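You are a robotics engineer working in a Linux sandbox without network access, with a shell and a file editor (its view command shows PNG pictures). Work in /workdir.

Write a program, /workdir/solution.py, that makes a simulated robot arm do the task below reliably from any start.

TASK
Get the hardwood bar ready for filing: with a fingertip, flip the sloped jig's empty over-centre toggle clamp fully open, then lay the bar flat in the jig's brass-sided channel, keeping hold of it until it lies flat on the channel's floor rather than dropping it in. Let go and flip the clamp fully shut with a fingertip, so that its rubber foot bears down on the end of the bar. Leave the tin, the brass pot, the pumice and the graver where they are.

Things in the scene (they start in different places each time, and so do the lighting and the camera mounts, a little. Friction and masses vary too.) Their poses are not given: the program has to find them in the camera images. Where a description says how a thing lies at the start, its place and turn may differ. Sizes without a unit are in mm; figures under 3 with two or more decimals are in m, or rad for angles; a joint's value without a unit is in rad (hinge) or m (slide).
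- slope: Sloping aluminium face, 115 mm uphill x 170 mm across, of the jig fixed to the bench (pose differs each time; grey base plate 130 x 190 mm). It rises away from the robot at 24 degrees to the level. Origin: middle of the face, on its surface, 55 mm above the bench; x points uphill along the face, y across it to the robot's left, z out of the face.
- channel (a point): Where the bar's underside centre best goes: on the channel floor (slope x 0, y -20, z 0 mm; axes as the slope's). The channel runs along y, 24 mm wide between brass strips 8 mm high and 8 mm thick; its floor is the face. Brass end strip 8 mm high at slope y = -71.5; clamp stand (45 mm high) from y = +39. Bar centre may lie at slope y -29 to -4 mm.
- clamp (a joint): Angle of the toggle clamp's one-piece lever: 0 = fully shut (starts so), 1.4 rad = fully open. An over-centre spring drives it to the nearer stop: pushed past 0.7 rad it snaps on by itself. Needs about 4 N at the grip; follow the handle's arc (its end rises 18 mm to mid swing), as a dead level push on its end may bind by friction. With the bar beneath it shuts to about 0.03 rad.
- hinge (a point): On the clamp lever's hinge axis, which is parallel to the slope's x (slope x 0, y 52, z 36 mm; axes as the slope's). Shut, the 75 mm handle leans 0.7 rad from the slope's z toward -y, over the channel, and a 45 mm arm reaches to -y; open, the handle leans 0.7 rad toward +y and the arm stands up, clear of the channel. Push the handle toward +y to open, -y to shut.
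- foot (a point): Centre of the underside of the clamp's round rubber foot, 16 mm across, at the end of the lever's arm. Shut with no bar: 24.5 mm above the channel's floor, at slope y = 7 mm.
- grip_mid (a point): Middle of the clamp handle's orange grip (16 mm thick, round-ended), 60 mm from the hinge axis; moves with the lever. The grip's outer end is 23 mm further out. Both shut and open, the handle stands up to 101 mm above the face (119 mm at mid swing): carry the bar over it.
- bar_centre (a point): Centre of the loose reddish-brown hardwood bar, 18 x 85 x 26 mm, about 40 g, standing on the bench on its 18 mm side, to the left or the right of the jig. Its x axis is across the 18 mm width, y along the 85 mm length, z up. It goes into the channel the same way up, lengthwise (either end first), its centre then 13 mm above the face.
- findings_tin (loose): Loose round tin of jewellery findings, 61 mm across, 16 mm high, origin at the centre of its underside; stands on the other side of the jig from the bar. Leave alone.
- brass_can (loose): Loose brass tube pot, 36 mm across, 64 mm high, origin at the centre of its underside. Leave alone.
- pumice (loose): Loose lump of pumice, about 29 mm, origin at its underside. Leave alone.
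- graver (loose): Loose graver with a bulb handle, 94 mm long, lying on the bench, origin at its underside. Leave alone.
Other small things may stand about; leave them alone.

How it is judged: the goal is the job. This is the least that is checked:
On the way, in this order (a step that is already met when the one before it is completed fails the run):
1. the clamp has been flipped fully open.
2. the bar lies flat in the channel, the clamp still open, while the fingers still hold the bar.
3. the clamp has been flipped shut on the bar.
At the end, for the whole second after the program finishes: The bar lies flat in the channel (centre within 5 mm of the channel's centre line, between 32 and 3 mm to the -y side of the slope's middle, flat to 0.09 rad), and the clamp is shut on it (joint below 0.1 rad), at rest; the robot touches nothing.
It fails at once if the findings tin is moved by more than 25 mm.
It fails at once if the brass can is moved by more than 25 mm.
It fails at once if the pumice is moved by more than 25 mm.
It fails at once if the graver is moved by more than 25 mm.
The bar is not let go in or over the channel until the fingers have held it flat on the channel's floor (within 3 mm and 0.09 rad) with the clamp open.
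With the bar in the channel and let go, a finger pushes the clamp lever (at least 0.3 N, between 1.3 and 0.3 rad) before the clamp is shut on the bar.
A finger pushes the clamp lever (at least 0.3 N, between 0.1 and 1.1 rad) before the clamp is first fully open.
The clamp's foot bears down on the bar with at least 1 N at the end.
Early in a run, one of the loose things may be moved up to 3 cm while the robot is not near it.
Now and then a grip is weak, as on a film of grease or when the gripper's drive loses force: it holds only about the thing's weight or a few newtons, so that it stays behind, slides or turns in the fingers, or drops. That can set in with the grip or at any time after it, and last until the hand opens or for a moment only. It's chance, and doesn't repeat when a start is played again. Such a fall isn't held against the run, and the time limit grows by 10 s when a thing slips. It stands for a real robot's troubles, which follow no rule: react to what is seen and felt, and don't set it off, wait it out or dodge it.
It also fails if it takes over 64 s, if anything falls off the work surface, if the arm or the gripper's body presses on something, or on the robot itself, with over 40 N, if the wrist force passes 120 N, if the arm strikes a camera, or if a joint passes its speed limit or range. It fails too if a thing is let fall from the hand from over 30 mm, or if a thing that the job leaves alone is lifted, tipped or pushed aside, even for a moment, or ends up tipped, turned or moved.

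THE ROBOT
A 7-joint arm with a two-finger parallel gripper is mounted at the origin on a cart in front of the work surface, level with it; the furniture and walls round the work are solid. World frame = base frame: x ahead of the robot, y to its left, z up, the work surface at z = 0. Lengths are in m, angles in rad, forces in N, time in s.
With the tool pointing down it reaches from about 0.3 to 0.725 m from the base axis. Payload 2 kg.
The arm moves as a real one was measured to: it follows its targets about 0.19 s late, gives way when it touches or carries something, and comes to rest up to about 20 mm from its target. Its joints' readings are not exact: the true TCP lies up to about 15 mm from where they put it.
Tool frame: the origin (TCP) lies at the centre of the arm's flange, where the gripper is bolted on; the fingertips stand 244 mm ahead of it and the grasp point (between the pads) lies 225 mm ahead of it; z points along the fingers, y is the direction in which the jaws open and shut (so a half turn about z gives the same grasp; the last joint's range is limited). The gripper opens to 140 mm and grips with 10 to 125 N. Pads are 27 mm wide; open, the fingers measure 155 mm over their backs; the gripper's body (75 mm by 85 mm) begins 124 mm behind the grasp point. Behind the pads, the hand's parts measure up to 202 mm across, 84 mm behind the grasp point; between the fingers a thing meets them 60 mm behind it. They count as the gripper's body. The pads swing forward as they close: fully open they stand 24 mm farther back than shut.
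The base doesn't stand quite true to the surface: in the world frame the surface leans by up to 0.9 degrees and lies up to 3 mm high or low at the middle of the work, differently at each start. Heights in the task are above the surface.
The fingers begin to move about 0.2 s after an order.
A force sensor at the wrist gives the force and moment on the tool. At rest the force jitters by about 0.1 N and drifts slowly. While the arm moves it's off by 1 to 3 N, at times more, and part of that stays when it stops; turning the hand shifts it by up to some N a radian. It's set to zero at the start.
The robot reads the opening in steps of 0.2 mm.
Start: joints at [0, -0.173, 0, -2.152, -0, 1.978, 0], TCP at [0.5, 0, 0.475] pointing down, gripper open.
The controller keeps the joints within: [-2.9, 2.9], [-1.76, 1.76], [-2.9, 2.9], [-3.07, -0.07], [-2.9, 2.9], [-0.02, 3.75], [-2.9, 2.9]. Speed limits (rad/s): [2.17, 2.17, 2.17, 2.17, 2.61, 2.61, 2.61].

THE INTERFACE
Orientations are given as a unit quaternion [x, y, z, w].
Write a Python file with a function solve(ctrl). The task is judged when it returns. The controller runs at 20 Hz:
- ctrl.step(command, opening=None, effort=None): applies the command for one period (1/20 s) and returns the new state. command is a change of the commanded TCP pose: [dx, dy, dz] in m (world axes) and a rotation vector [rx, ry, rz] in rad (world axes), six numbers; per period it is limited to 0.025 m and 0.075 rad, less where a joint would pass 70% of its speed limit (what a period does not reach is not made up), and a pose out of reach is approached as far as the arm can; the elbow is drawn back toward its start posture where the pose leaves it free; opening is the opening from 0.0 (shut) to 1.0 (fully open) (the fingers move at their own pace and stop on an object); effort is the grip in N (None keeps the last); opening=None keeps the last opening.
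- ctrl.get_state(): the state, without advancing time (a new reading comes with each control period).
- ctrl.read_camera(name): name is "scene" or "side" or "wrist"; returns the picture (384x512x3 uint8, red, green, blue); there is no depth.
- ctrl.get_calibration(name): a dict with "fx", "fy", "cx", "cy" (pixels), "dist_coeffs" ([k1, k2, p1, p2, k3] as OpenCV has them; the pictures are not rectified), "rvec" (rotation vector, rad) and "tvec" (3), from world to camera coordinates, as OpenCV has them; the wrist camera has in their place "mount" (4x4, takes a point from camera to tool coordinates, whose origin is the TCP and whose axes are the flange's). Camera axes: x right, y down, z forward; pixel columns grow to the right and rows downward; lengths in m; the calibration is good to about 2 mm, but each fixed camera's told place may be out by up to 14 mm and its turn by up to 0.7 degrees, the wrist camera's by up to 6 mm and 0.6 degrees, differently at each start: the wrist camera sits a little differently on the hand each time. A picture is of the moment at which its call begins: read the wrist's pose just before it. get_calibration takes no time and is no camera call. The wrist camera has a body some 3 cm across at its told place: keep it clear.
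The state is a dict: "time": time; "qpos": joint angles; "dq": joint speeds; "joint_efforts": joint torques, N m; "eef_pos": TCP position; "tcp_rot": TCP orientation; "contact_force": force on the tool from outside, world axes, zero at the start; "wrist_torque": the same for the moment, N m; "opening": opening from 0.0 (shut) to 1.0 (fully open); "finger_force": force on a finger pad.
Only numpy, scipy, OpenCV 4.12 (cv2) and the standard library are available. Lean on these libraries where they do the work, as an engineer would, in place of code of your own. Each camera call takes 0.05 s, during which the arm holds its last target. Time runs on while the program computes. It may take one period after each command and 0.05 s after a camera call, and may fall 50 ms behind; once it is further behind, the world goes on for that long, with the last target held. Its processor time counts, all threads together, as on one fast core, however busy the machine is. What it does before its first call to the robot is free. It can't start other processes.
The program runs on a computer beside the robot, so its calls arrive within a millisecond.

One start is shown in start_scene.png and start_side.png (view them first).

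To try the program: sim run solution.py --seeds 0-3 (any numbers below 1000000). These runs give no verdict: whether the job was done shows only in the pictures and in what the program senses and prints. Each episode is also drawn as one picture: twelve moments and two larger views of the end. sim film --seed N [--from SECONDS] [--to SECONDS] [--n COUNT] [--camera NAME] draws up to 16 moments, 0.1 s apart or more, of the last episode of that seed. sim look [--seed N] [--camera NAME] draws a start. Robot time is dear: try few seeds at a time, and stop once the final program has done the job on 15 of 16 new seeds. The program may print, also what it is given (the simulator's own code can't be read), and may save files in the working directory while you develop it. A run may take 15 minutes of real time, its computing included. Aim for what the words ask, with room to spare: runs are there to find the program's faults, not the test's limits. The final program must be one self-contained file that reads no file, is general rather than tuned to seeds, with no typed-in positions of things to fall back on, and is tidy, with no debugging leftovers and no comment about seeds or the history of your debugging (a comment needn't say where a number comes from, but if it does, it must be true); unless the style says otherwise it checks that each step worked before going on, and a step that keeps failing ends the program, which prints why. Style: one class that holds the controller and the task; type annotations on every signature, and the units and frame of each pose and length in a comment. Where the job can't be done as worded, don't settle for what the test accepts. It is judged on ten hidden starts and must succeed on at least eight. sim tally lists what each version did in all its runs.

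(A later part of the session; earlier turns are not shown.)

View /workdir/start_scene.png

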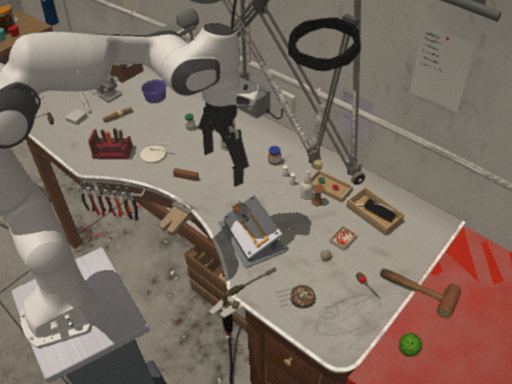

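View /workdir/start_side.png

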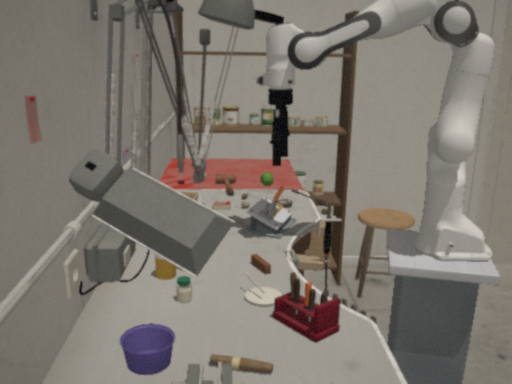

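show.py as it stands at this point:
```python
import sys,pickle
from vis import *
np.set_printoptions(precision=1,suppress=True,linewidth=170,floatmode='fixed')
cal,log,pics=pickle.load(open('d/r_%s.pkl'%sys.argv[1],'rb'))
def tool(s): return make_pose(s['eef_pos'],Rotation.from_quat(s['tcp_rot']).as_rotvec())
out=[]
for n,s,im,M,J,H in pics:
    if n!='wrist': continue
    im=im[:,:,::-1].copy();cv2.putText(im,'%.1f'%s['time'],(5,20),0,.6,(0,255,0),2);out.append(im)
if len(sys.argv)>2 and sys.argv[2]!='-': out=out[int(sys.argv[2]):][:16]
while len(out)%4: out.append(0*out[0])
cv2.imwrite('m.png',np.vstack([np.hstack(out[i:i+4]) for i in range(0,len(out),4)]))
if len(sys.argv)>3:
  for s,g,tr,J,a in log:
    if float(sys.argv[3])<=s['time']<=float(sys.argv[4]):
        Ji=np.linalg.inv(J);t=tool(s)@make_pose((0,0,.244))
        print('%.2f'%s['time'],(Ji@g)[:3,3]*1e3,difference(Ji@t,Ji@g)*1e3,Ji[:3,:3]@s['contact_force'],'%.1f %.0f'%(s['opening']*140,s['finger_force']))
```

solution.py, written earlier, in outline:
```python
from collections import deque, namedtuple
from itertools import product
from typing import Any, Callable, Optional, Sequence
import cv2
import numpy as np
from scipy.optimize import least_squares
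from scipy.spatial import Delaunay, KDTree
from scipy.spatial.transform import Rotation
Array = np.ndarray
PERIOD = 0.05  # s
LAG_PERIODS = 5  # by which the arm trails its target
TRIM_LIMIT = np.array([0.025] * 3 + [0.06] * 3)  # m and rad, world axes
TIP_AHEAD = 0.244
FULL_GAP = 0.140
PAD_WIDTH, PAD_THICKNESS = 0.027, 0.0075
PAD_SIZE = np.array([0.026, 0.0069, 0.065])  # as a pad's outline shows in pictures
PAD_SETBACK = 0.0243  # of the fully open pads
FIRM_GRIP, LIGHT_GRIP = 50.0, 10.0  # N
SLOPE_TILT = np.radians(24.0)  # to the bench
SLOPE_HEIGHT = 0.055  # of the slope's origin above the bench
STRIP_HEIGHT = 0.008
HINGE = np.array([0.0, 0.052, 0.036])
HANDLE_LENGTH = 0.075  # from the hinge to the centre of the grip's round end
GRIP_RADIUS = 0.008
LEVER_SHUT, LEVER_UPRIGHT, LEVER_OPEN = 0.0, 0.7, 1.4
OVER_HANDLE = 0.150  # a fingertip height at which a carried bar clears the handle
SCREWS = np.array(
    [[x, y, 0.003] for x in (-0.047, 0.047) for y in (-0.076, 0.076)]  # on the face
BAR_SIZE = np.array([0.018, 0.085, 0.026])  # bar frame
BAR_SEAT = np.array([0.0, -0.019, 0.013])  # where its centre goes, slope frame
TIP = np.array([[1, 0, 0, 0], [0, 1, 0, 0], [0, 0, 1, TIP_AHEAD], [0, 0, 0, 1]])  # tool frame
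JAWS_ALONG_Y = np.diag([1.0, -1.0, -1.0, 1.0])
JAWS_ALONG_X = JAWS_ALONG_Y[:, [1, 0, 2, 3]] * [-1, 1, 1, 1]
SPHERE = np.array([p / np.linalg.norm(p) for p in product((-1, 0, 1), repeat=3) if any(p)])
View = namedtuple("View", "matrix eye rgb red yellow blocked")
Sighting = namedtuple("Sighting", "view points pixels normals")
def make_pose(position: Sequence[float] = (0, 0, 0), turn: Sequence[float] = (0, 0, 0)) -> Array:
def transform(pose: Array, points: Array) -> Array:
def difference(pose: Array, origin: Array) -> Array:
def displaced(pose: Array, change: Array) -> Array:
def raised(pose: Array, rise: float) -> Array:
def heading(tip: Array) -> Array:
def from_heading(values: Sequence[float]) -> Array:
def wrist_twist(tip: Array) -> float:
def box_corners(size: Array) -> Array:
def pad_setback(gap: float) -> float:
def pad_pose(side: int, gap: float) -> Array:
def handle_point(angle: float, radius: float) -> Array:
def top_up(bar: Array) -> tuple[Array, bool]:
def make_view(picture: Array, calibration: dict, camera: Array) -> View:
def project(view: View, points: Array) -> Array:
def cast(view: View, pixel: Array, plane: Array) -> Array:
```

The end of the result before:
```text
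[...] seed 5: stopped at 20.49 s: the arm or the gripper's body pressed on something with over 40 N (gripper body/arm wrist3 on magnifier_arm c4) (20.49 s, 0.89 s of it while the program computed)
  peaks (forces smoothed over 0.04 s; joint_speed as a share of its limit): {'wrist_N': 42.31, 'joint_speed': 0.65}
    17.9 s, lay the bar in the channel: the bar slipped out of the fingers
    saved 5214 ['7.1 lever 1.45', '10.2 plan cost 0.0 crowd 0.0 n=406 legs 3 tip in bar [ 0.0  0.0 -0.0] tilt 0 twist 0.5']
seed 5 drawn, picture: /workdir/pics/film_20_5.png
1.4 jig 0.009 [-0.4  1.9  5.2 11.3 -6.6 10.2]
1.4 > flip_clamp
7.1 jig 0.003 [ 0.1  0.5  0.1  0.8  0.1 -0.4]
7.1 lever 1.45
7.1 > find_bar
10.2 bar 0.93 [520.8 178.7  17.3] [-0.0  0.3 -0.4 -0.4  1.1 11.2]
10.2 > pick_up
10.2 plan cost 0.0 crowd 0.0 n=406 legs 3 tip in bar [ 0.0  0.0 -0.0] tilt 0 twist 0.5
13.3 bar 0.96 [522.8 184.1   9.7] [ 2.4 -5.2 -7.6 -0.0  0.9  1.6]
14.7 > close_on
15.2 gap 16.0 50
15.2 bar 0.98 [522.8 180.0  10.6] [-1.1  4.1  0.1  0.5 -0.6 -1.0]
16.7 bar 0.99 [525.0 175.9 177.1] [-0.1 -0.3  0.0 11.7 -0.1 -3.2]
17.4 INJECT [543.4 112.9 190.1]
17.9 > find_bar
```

```bash
cd /workdir; python3 show.py 5214 4 14.5 15.3; python3 - <<'E'
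import pickle,numpy as np
cal,log,pics=pickle.load(open('/workdir/d/r_5214.pkl','rb'))
for l in log[-50::5]+log[-1:]: print(round(l[0]['time'],2),l[0]['eef_pos'].round(3),l[1][:3,3].round(3),l[0]['qpos'].round(2))
E
```

View /workdir/pics/film_20_5.png

View /workdir/m.png

```text
14.54 [-133.8  211.4    4.1] [-0.5 -0.2  3.1  2.9  3.5 -1.3] [-0.3 -0.9  0.5] 46.1 0
14.59 [-133.8  211.4    4.1] [-1.1 -0.1  1.8  2.8  3.4 -0.7] [-0.4 -0.5 -0.1] 46.1 0
14.64 [-133.8  211.4    4.1] [-1.4 -0.1  0.9  2.7  3.4 -0.2] [-0.2 -0.7 -0.1] 46.1 0
14.69 [-133.8  211.4    4.1] [-1.7 -0.1  0.3  2.6  3.3  0.2] [-0.3 -0.8 -0.1] 46.1 0
14.74 [-133.8  211.4    4.1] [-1.8 -0.1  0.0  2.6  3.2  0.4] [-0.4 -0.7  0.1] 46.1 0
14.79 [-133.8  211.4    4.1] [-1.7 -0.1 -0.0  2.5  3.0  0.6] [-0.6 -1.1  0.4] 46.1 0
14.84 [-133.8  211.4    4.1] [-1.6 -0.1 -0.1  2.6  2.6  0.6] [-0.3 -0.9  0.4] 46.1 0
14.89 [-133.8  211.4    4.1] [-1.6 -0.1 -0.1  2.6  2.4  0.6] [-0.2 -1.0  0.6] 46.1 0
14.94 [-133.8  211.4    4.1] [-1.5 -0.1 -0.1  2.5  2.3  0.6] [-0.6 -0.8  0.5] 46.1 0
14.99 [-133.8  211.4    4.1] [-1.5 -0.1 -0.1  2.5  2.2  0.6] [-0.3 -0.8  0.7] 36.0 0
15.04 [-133.8  211.4    4.1] [-0.0 -0.5 -0.4  2.7 -1.3  1.4] [ 1.9 -1.3  2.3] 23.7 1
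15.09 [-133.8  211.4    4.1] [ 1.5 -0.9 -0.4  2.9 -4.4  1.0] [ 1.8 -0.3  0.6] 16.0 50
15.14 [-133.8  211.4    4.1] [ 1.6 -0.9 -0.4  3.0 -4.7  0.8] [-1.2 -1.1 -0.5] 16.0 50
15.19 [-133.8  211.4    4.1] [ 1.4 -0.9 -0.5  2.9 -4.4  1.2] [-0.5 -1.0  1.2] 16.0 50
15.29 [-133.4  211.2    5.2] [ 0.9 -0.6 -1.6  3.0 -4.4  1.6] [ 0.0 -1.2  1.6] 16.0 50
17.89 [ 0.47  -0.025  0.419] [ 0.555 -0.05   0.197] [ 0.18 -0.27 -0.24 -2.5  -0.15  2.59 -1.3 ]
18.14 [ 0.462 -0.039  0.415] [ 0.556 -0.041  0.191] [ 0.16 -0.29 -0.25 -2.53 -0.15  2.64 -1.37]
18.39 [ 0.462 -0.032  0.414] [ 0.556 -0.041  0.191] [ 0.16 -0.29 -0.23 -2.53 -0.14  2.64 -1.37]
18.64 [ 0.462 -0.032  0.415] [ 0.556 -0.041  0.191] [ 0.14 -0.29 -0.22 -2.53 -0.13  2.64 -1.37]
18.89 [ 0.462 -0.032  0.415] [ 0.556 -0.041  0.191] [ 0.13 -0.29 -0.2  -2.53 -0.12  2.64 -1.37]
19.24 [ 0.463 -0.033  0.415] [ 0.572 -0.052  0.191] [ 0.11 -0.28 -0.19 -2.53 -0.11  2.63 -1.37]
19.49 [ 0.491 -0.05   0.425] [ 0.609 -0.078  0.193] [ 0.09 -0.2  -0.19 -2.4  -0.04  2.51 -1.35]
19.74 [ 0.553 -0.078  0.438] [ 0.649 -0.106  0.195] [ 0.05 -0.01 -0.19 -2.12  0.02  2.31 -1.25]
19.99 [ 0.621 -0.107  0.442] [ 0.676 -0.124  0.197] [ 0.    0.22 -0.19 -1.77  0.06  2.08 -1.12]
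20.24 [ 0.647 -0.117  0.439] [ 0.678 -0.126  0.197] [-0.02  0.34 -0.19 -1.59  0.07  1.91 -1.06]
20.44 [ 0.647 -0.117  0.443] [ 0.678 -0.126  0.197] [-0.03  0.35 -0.18 -1.56  0.07  1.86 -1.04]
```

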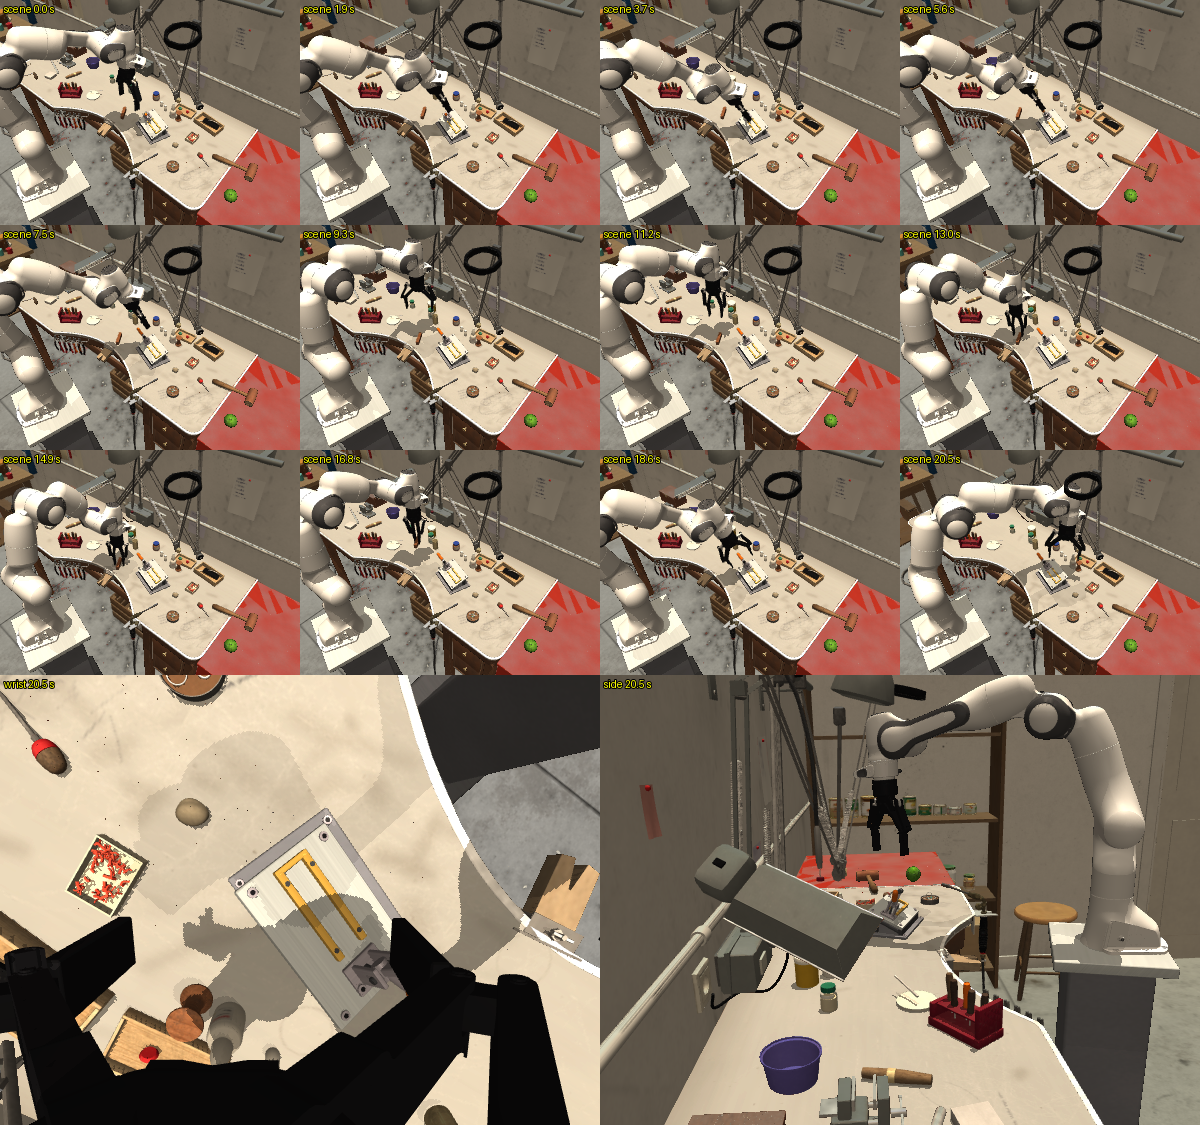

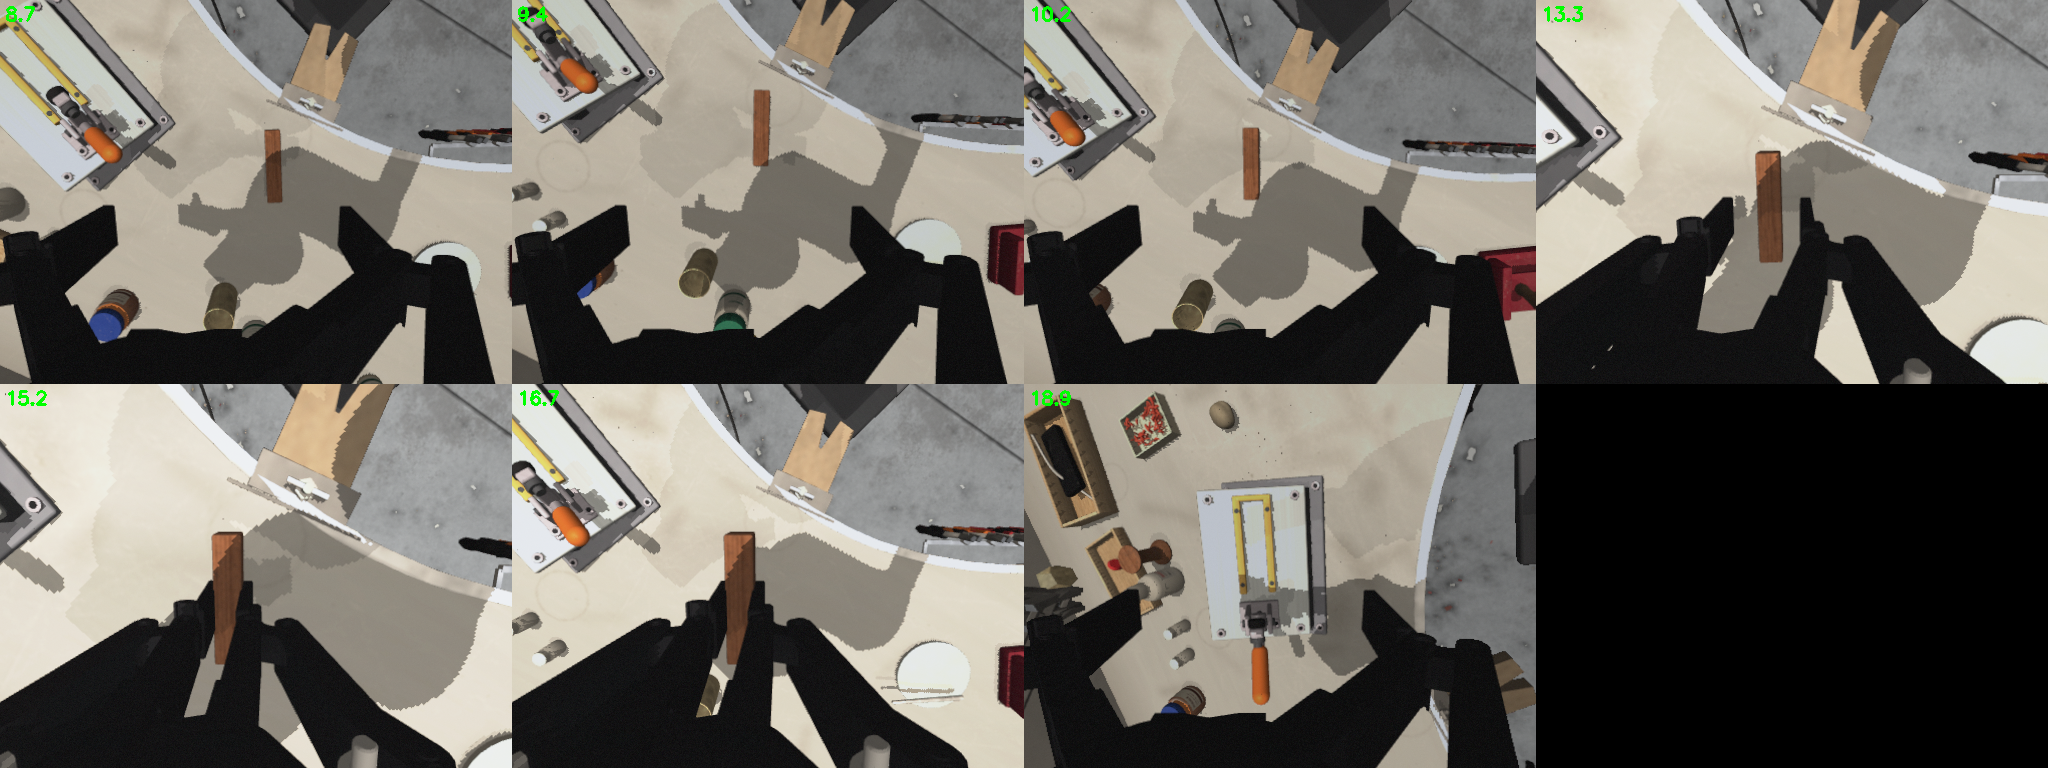

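```bash
cd /workdir; cat > t8.py <<'E'
from solution import *
import pickle
np.set_printoptions(precision=3,suppress=True,linewidth=170)
def tool(s): return make_pose(s['eef_pos'],Rotation.from_quat(s['tcp_rot']).as_rotvec())
cal,log,pics=pickle.load(open('d/r_5214.pkl','rb'))
n,s,im,M,J,H=min(pics,key=lambda p:abs(p[1]['time']-13.3))
v=make_view(im,cal['wrist'],tool(s)@M);block_hand(v,tool(s),s['opening']*.14)
b=find_bars(v,[(make_pose((0,0,.017)),0)])[0][1];sc,b=refine_bar([v],b,(.006,.006,.005,.002,.002,.05));print(sc,b[:3,3])
o=np.clip(v.rgb[:,:,::-1],0,255);o[v.blocked>0,0]+=60
o=cv2.resize(np.clip(o,0,255).astype(np.uint8)[140:280,190:280],None,fx=7,fy=7,interpolation=cv2.INTER_CUBIC)
z=lambda p:tuple(((p-[190,140]+.5)*7-.5).astype(int))
p,nn=outline(v,b,BAR_SIZE)
for q in project(v,transform(b,p)): cv2.circle(o,z(q),2,(0,255,0))
for q in sight_edges(v,v.rgb[...,0]-v.rgb[...,1],b,p,nn,1,2).pixels: cv2.circle(o,z(q),2,(0,0,255),-1)
cal,log,pics=pickle.load(open('d/probe.pkl','rb'));out=[]
for name in('scene','side'):
    c=cal[name];im=[p for p in pics if p[0]==name][2][2]
    v=make_view(im,c,np.linalg.inv(make_pose(c['tvec'],c['rvec'])));print(name,v.eye)
    pickle.dump(v._asdict(),open(f'd/v_{name}.pkl','wb'))
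    out.append(cv2.resize(np.clip(v.rgb[:122,130:430,::-1],0,255).astype(np.uint8),(1200,490),interpolation=cv2.INTER_CUBIC))
cv2.imwrite('m.png',np.hstack([np.vstack(out),o]))
E
python3 t8.py
```

View /workdir/m.png

```text
0.9531641043975688 [0.523 0.184 0.009]
scene [ 0.029 -0.902  1.129]
side [0.227 1.527 0.571]
```

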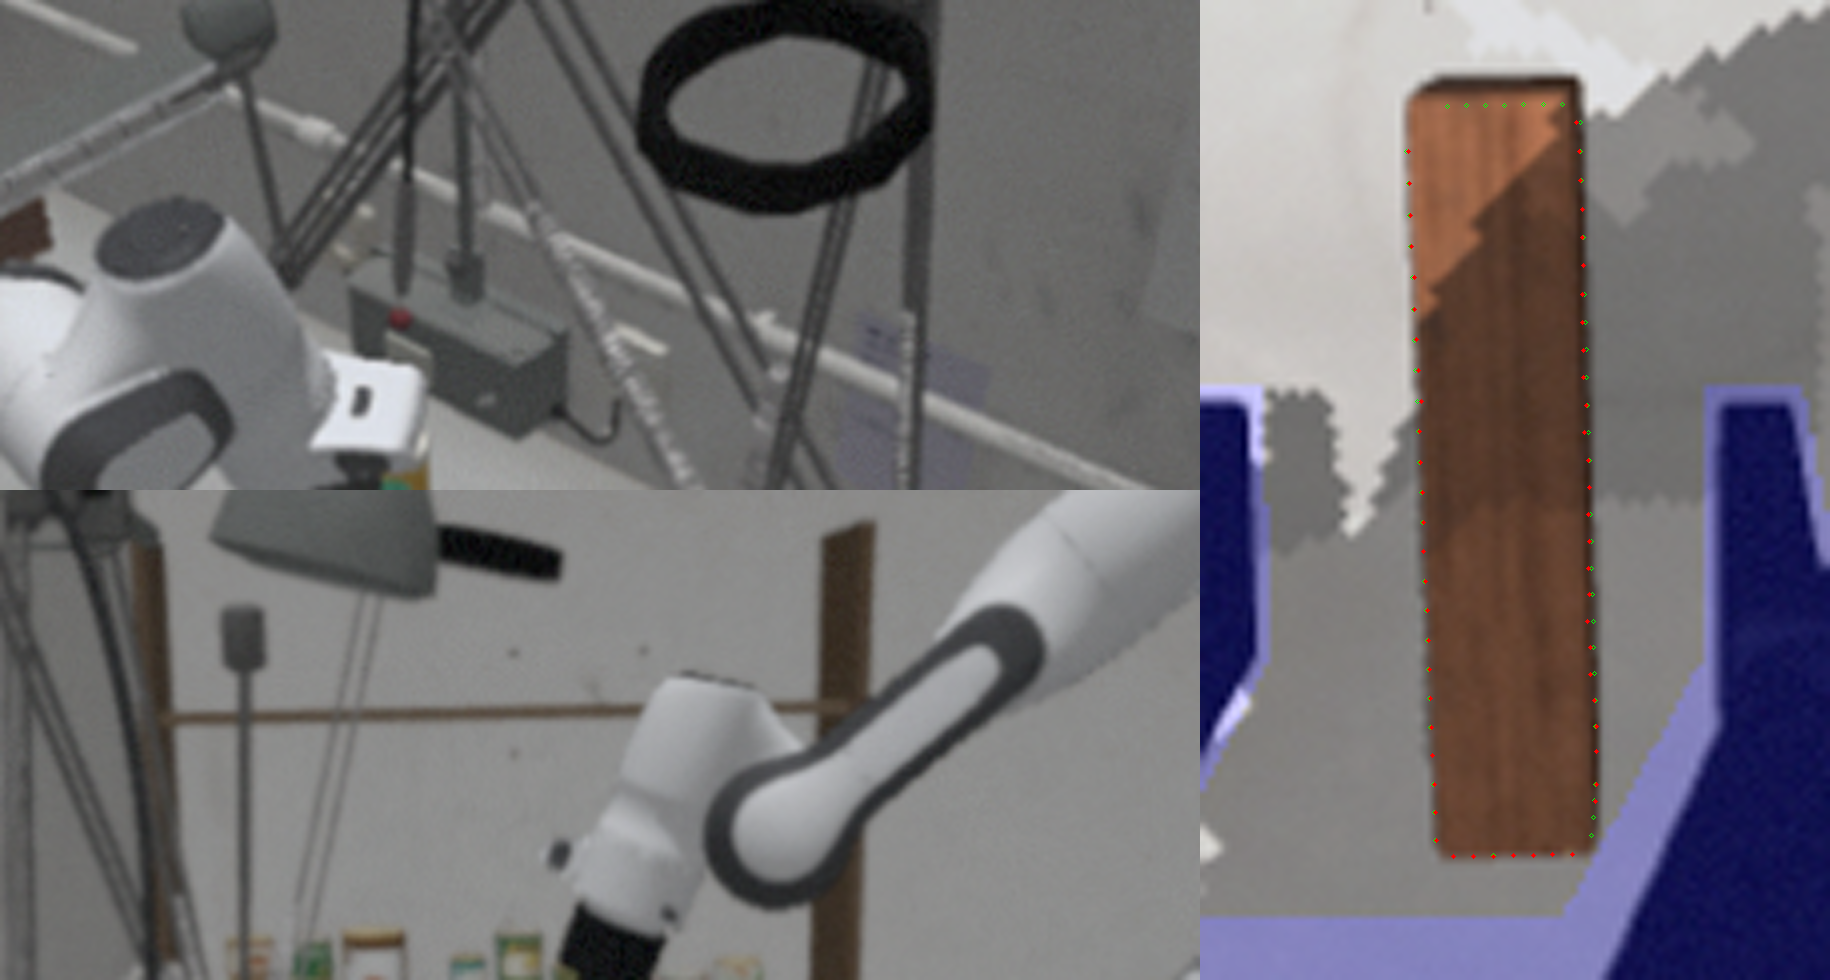

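```bash
cd /workdir; cat > probe3.py <<'E'
import numpy as np, pickle
from scipy.spatial.transform import Rotation as R
def solve(ctrl):
    cal={n:ctrl.get_calibration(n) for n in ('scene','side','wrist')};pics=[]
    def go(d,r,n):
        f=lambda u:u*u*(3-2*u)
        for i in range(n+8):
            k=f(min(1,(i+1)/n))-f(min(1,i/n)); ctrl.step(np.r_[np.array(d)*k,np.array(r)*k])
        s=ctrl.get_state();pics.append((s,ctrl.read_camera('wrist')));print(s['qpos'].round(2))
    go([-.14,0,.12],[0,-1.35,0],40)
    go([0,-.16,0],[0,0,0],20)
    go([0,.32,0],[0,0,0],30)
    pickle.dump((cal,pics),open('d/lamps.pkl','wb'))
E
sim run probe3.py --seeds 0 | grep -v drawn; python3 -c "
import pickle,cv2,numpy as np
cal,p=pickle.load(open('d/lamps.pkl','rb'))
im=[cv2.resize(x[1][:,:,::-1],None,fx=2,fy=2) for x in p]+[cv2.resize(cv2.imread('start_scene.png'),None,fx=2,fy=2)]
cv2.imwrite('m.png',np.vstack([np.hstack(im[:2]),np.hstack(im[2:])]))"
```

View /workdir/m.png

```text
seed 0: ran (7.15 s)
  peaks (forces smoothed over 0.04 s; joint_speed as a share of its limit): {'wrist_N': 1.58, 'joint_speed': 0.67}
  printed:
    [-0.   -0.7   0.   -2.73  0.    3.36  0.  ]
    [ 0.35 -0.78 -0.65 -2.66 -0.13  3.31 -0.32]
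    [-0.34 -0.77  0.66 -2.66  0.22  3.31  0.24]
1 run
```

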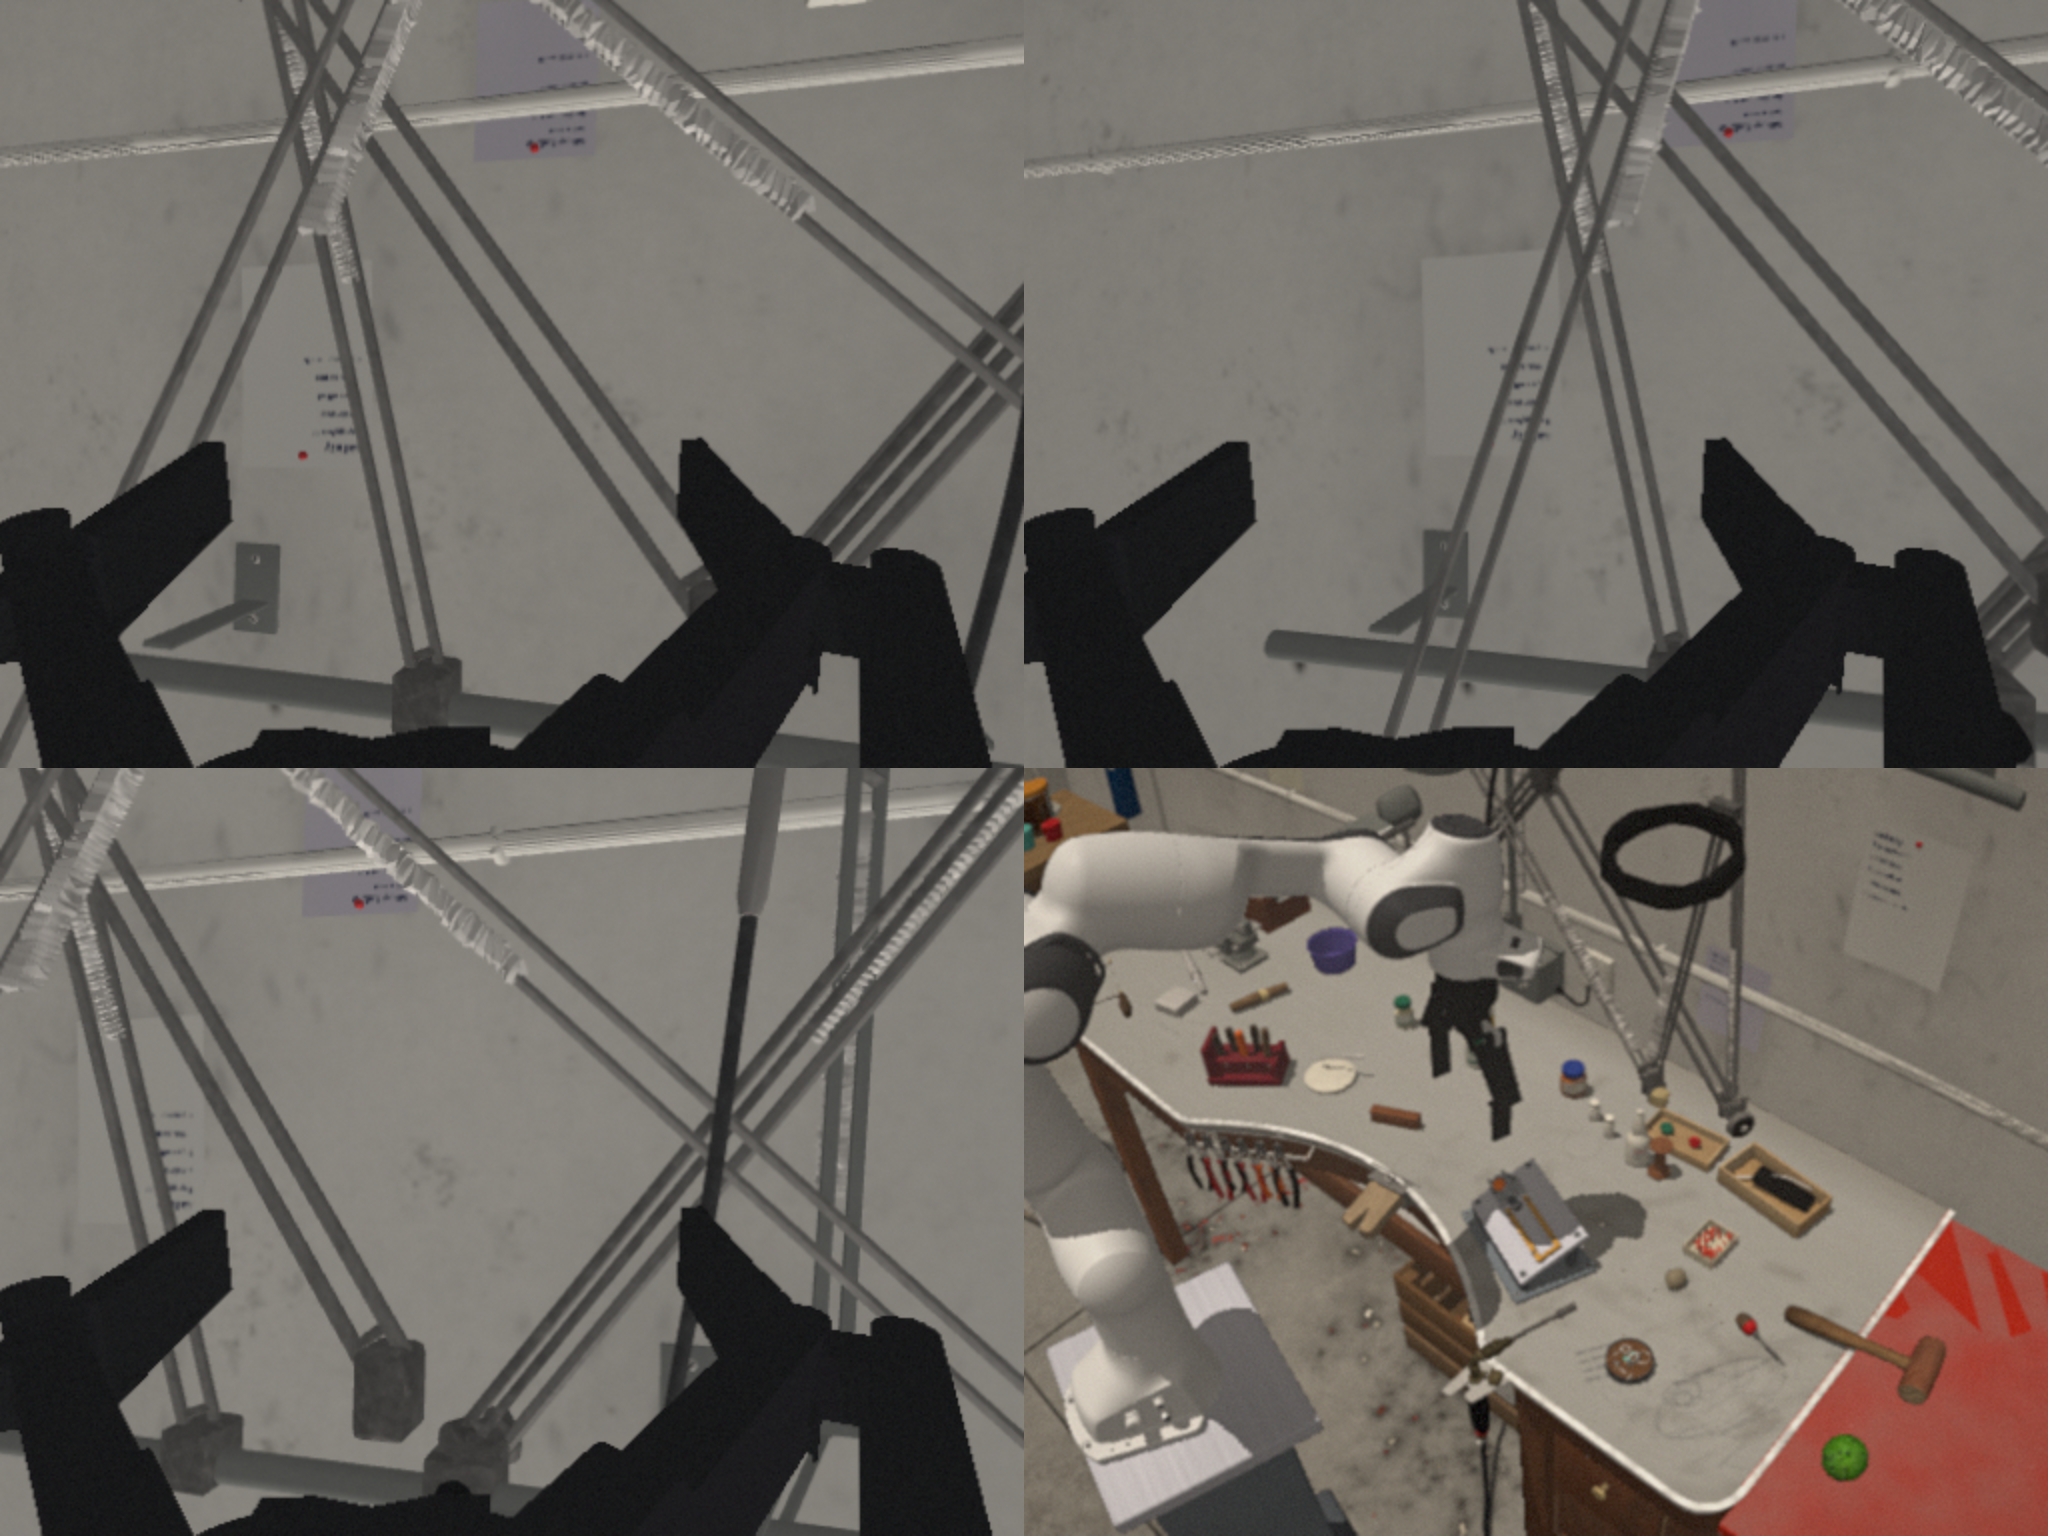

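```bash
cd /workdir; cat > t9.py <<'E'
from solution import *
import pickle,glob
np.set_printoptions(precision=3,suppress=True,linewidth=170)
def tool(s): return make_pose(s['eef_pos'],Rotation.from_quat(s['tcp_rot']).as_rotvec())
def ray(v,p): d=np.linalg.solve(v.matrix[:,:3],np.r_[p,1]);return v.eye,d/np.linalg.norm(d)
def tri(rs):
    A=sum(np.eye(3)-np.outer(d,d) for o,d in rs);b=sum((np.eye(3)-np.outer(d,d))@o for o,d in rs);x=np.linalg.solve(A,b);return x,max(np.linalg.norm(np.cross(x-o,d)) for o,d in rs).round(3)
S,D=[View(**pickle.load(open(f'd/v_{n}.pkl','rb'))) for n in('scene','side')]
o,d=ray(S,(326.3,26.3))
for t in np.arange(.8,1.15,.05): print(o+t*d,project(D,o+t*d),'ring dia',74/501*t*.93)
cal,p=pickle.load(open('d/lamps.pkl','rb'));V=[make_view(x[1],cal['wrist'],tool(x[0])@cal['wrist']['mount']) for x in p]
print('spring end A',tri([ray(V[0],(160,115)),ray(V[1],((1622-1024)/2,112))]))
print('spring end B',tri([ray(V[0],(402,104)),ray(V[2],(258,(970-768)/2))]))
print('knuckle',tri([ray(V[0],(214,328)),ray(V[2],(102,(1412-768)/2))]))
print('flex handle',ray(V[2],(374,73)))
o,d=ray(D,(212,22))
for t in np.arange(1,1.9,.1): print('shade?',o+t*d,project(S,o+t*d),[project(v,o+t*d) for v in V[2:]])
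for f in glob.glob('d/r_*.pkl'):
    cal,log,pics=pickle.load(open(f,'rb'));E=np.array([l[0]['eef_pos'] for l in log]);h=E[E[:,2]>.38];print(f,h[h[:,0].argmax()])
E
python3 t9.py; sim film --seed 5 --from 19.6 --to 20.49 --n 4 --camera scene
```

```text
[ 0.501 -0.364  0.771] [290.041 -16.566] ring dia 0.10989221556886228
[ 0.53  -0.331  0.749] [280.059 -10.303] ring dia 0.1167604790419162
[ 0.56  -0.297  0.726] [269.86   -3.904] ring dia 0.12362874251497008
[ 0.589 -0.264  0.704] [259.44    2.635] ring dia 0.13049700598802397
[ 0.619 -0.23   0.681] [248.79    9.317] ring dia 0.13736526946107785
[ 0.648 -0.196  0.659] [237.902  16.149] ring dia 0.14423353293413177
[ 0.678 -0.163  0.637] [226.77   23.134] ring dia 0.15110179640718568
spring end A (array([ 0.76 , -0.094,  0.421]), np.float64(0.0))
spring end B (array([0.751, 0.187, 0.409]), np.float64(0.001))
knuckle (array([ 0.873, -0.045,  0.712]), np.float64(0.0))
flex handle (array([0.362, 0.181, 0.513]), array([ 0.891,  0.324, -0.319]))
shade? [0.511 0.569 0.611] [115.915 -43.642] [array([1078.103,  402.415])]
shade? [0.539 0.473 0.615] [138.74  -37.562] [array([784.726, 378.702])]
shade? [0.568 0.377 0.619] [163.27  -31.027] [array([564.865, 360.931])]
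shade? [0.596 0.282 0.623] [189.702 -23.986] [array([393.962, 347.117])]
shade? [0.624 0.186 0.627] [218.267 -16.377] [array([257.304, 336.071])]
shade? [0.653 0.09  0.63 ] [249.234  -8.128] [array([145.534, 327.036])]
shade? [ 0.681 -0.006  0.634] [282.918   0.845] [array([ 52.422, 319.51 ])]
shade? [ 0.709 -0.102  0.638] [319.696  10.642] [array([-26.345, 313.143])]
shade? [ 0.738 -0.198  0.642] [360.011  21.381] [array([-93.845, 307.687])]
d/r_9200.pkl [0.635 0.248 0.383]
d/r_6404.pkl [ 0.627 -0.307  0.388]
d/r_7190.pkl [ 0.536 -0.285  0.44 ]
d/r_9384.pkl [ 0.579 -0.375  0.443]
d/r_4271.pkl [ 0.645 -0.268  0.381]
d/r_9259.pkl [ 0.611 -0.323  0.381]
d/r_3241.pkl [0.515 0.045 0.44 ]
d/r_5214.pkl [ 0.648 -0.118  0.44 ]
d/r_4247.pkl [ 0.589 -0.347  0.389]
d/r_4784.pkl [0.587 0.312 0.443]
picture: /workdir/pics/part_2_5.png
```

```bash
cd /workdir; cat > t10.py <<'E'
from solution import *
import pickle,glob
out=[]
for f in sorted(glob.glob('d/r_*.pkl'))[:10]:
    cal,log,pics=pickle.load(open(f,'rb'));im=[p for p in pics if p[0]=='scene'][0][2];c=cal['scene']
    v=make_view(im,c,np.linalg.inv(make_pose(c['tvec'],c['rvec'])))
    o=cv2.resize(np.clip(v.rgb[:80,120:400,::-1]*1.3,0,255).astype(np.uint8),None,fx=3.4,fy=3.4)
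    for p in [(.596,.282,.61),(.624,.186,.612),(.653,.09,.615),(.681,-.006,.62),(.648,-.196,.659)]:
        cv2.circle(o,tuple(((project(v,np.array(p))-[120,0])*3.4).astype(int)),4,(0,0,255),-1)
    out.append(o)
cv2.imwrite('m.png',np.vstack([np.hstack(out[i:i+2]) for i in range(0,10,2)]))
E
python3 t10.py; sim film --seed 5 --from 20.1 --to 20.49 --n 2 --camera side
```

View /workdir/m.png

View /workdir/pics/part_2_5.png

```text
picture: /workdir/pics/part_3_5.png
```

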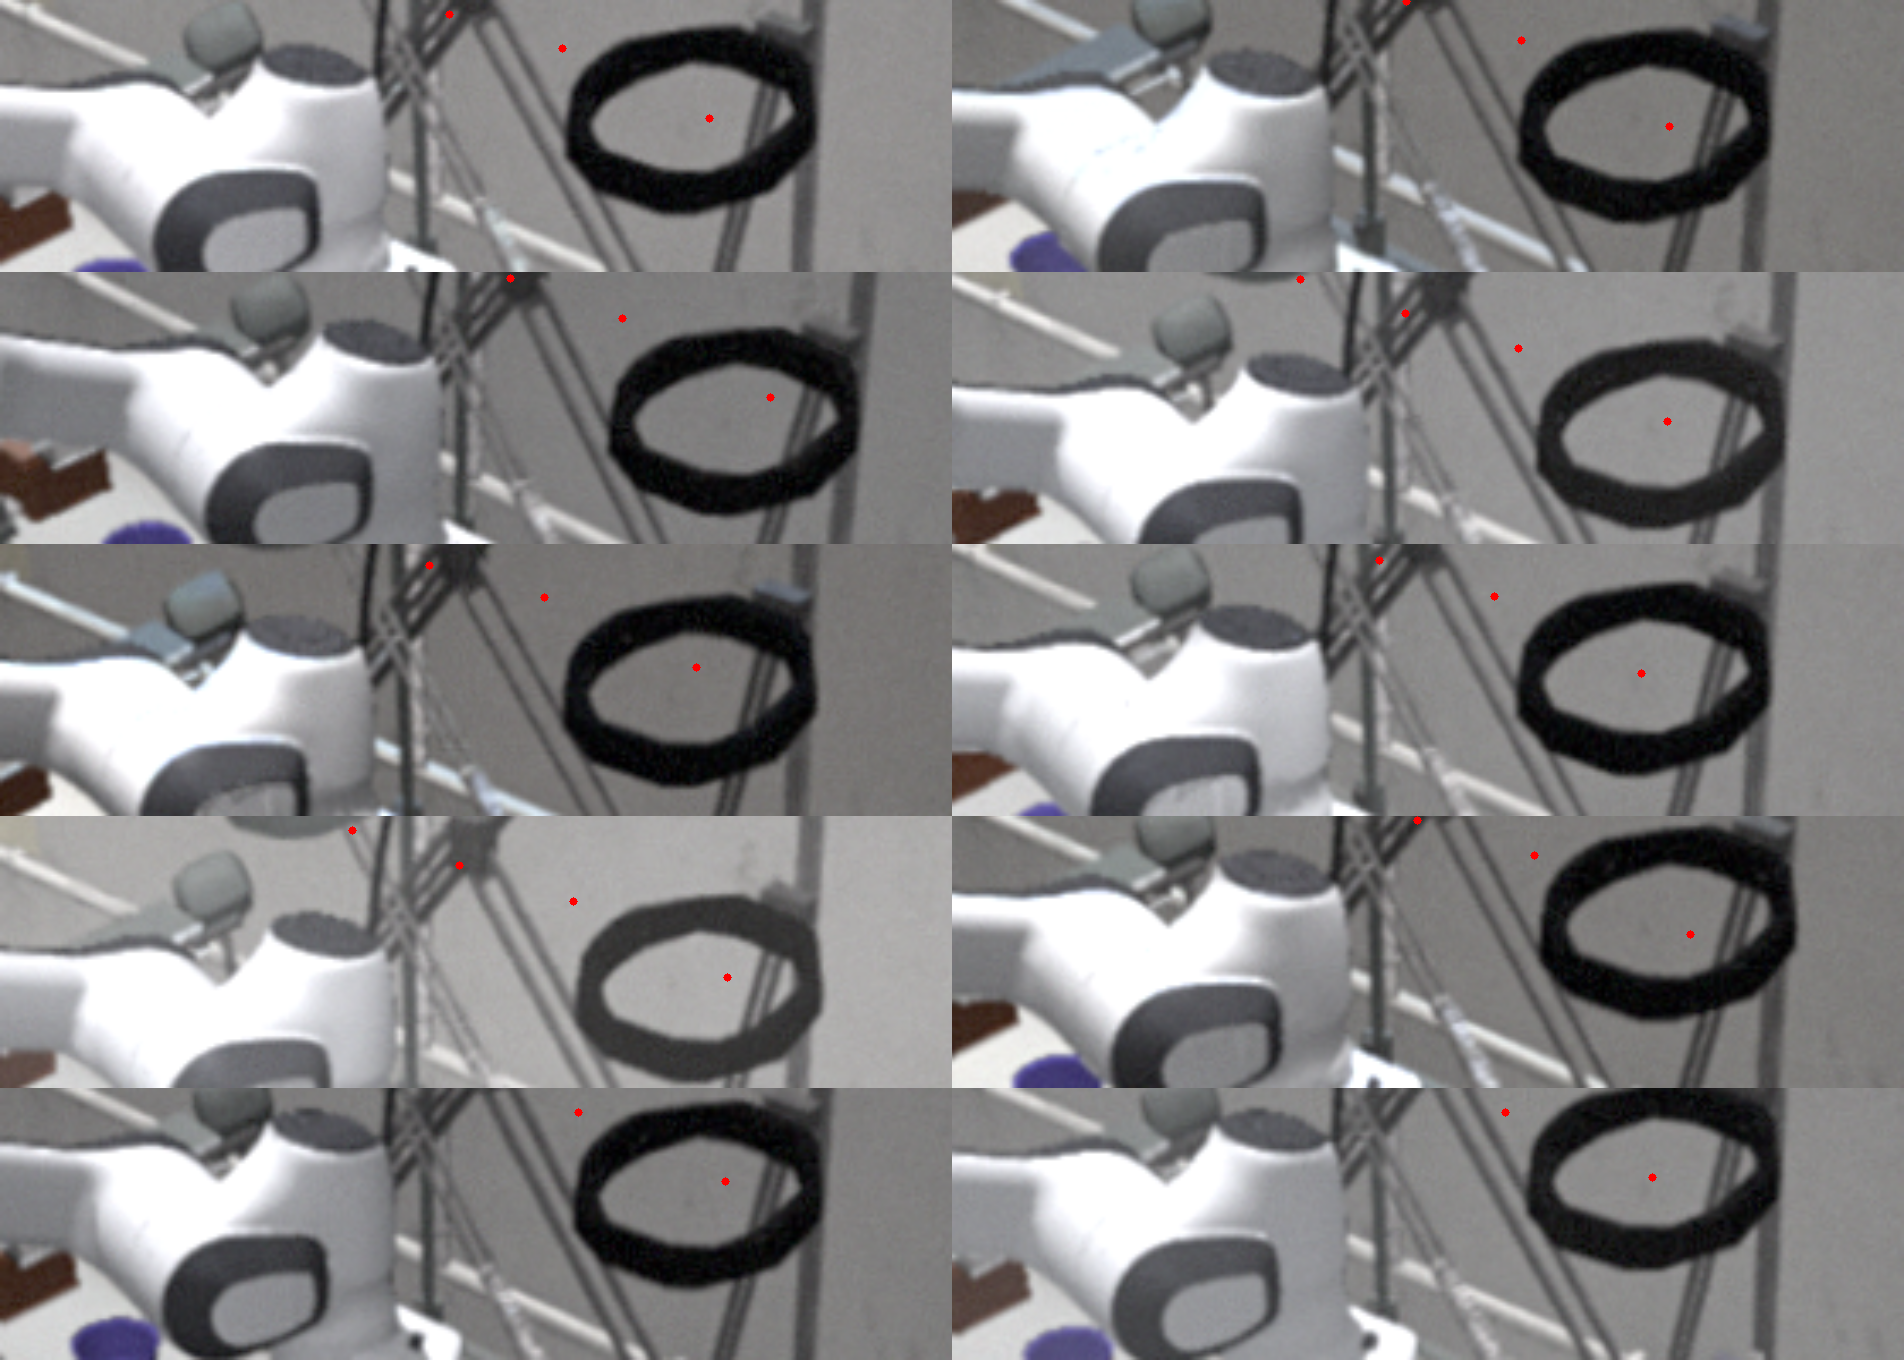

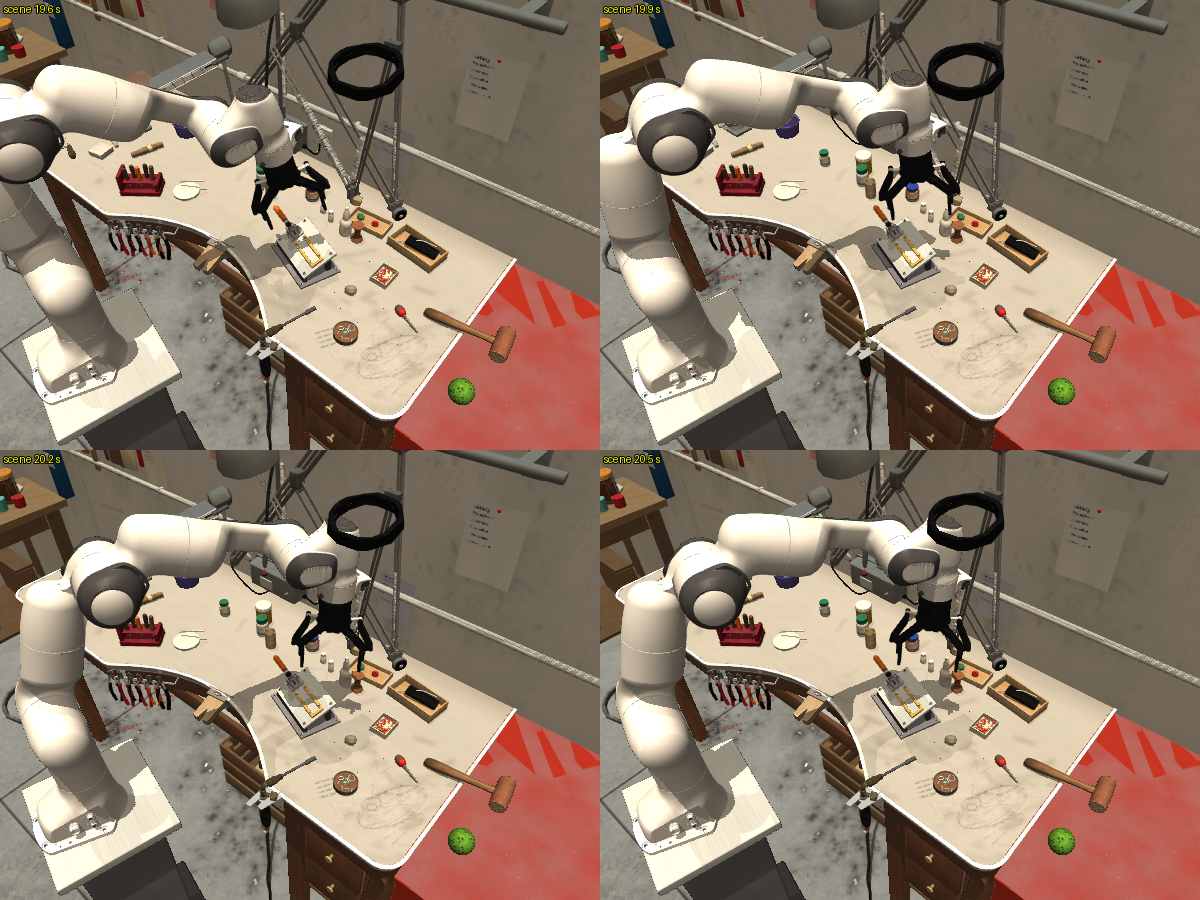

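View /workdir/pics/part_3_5.png

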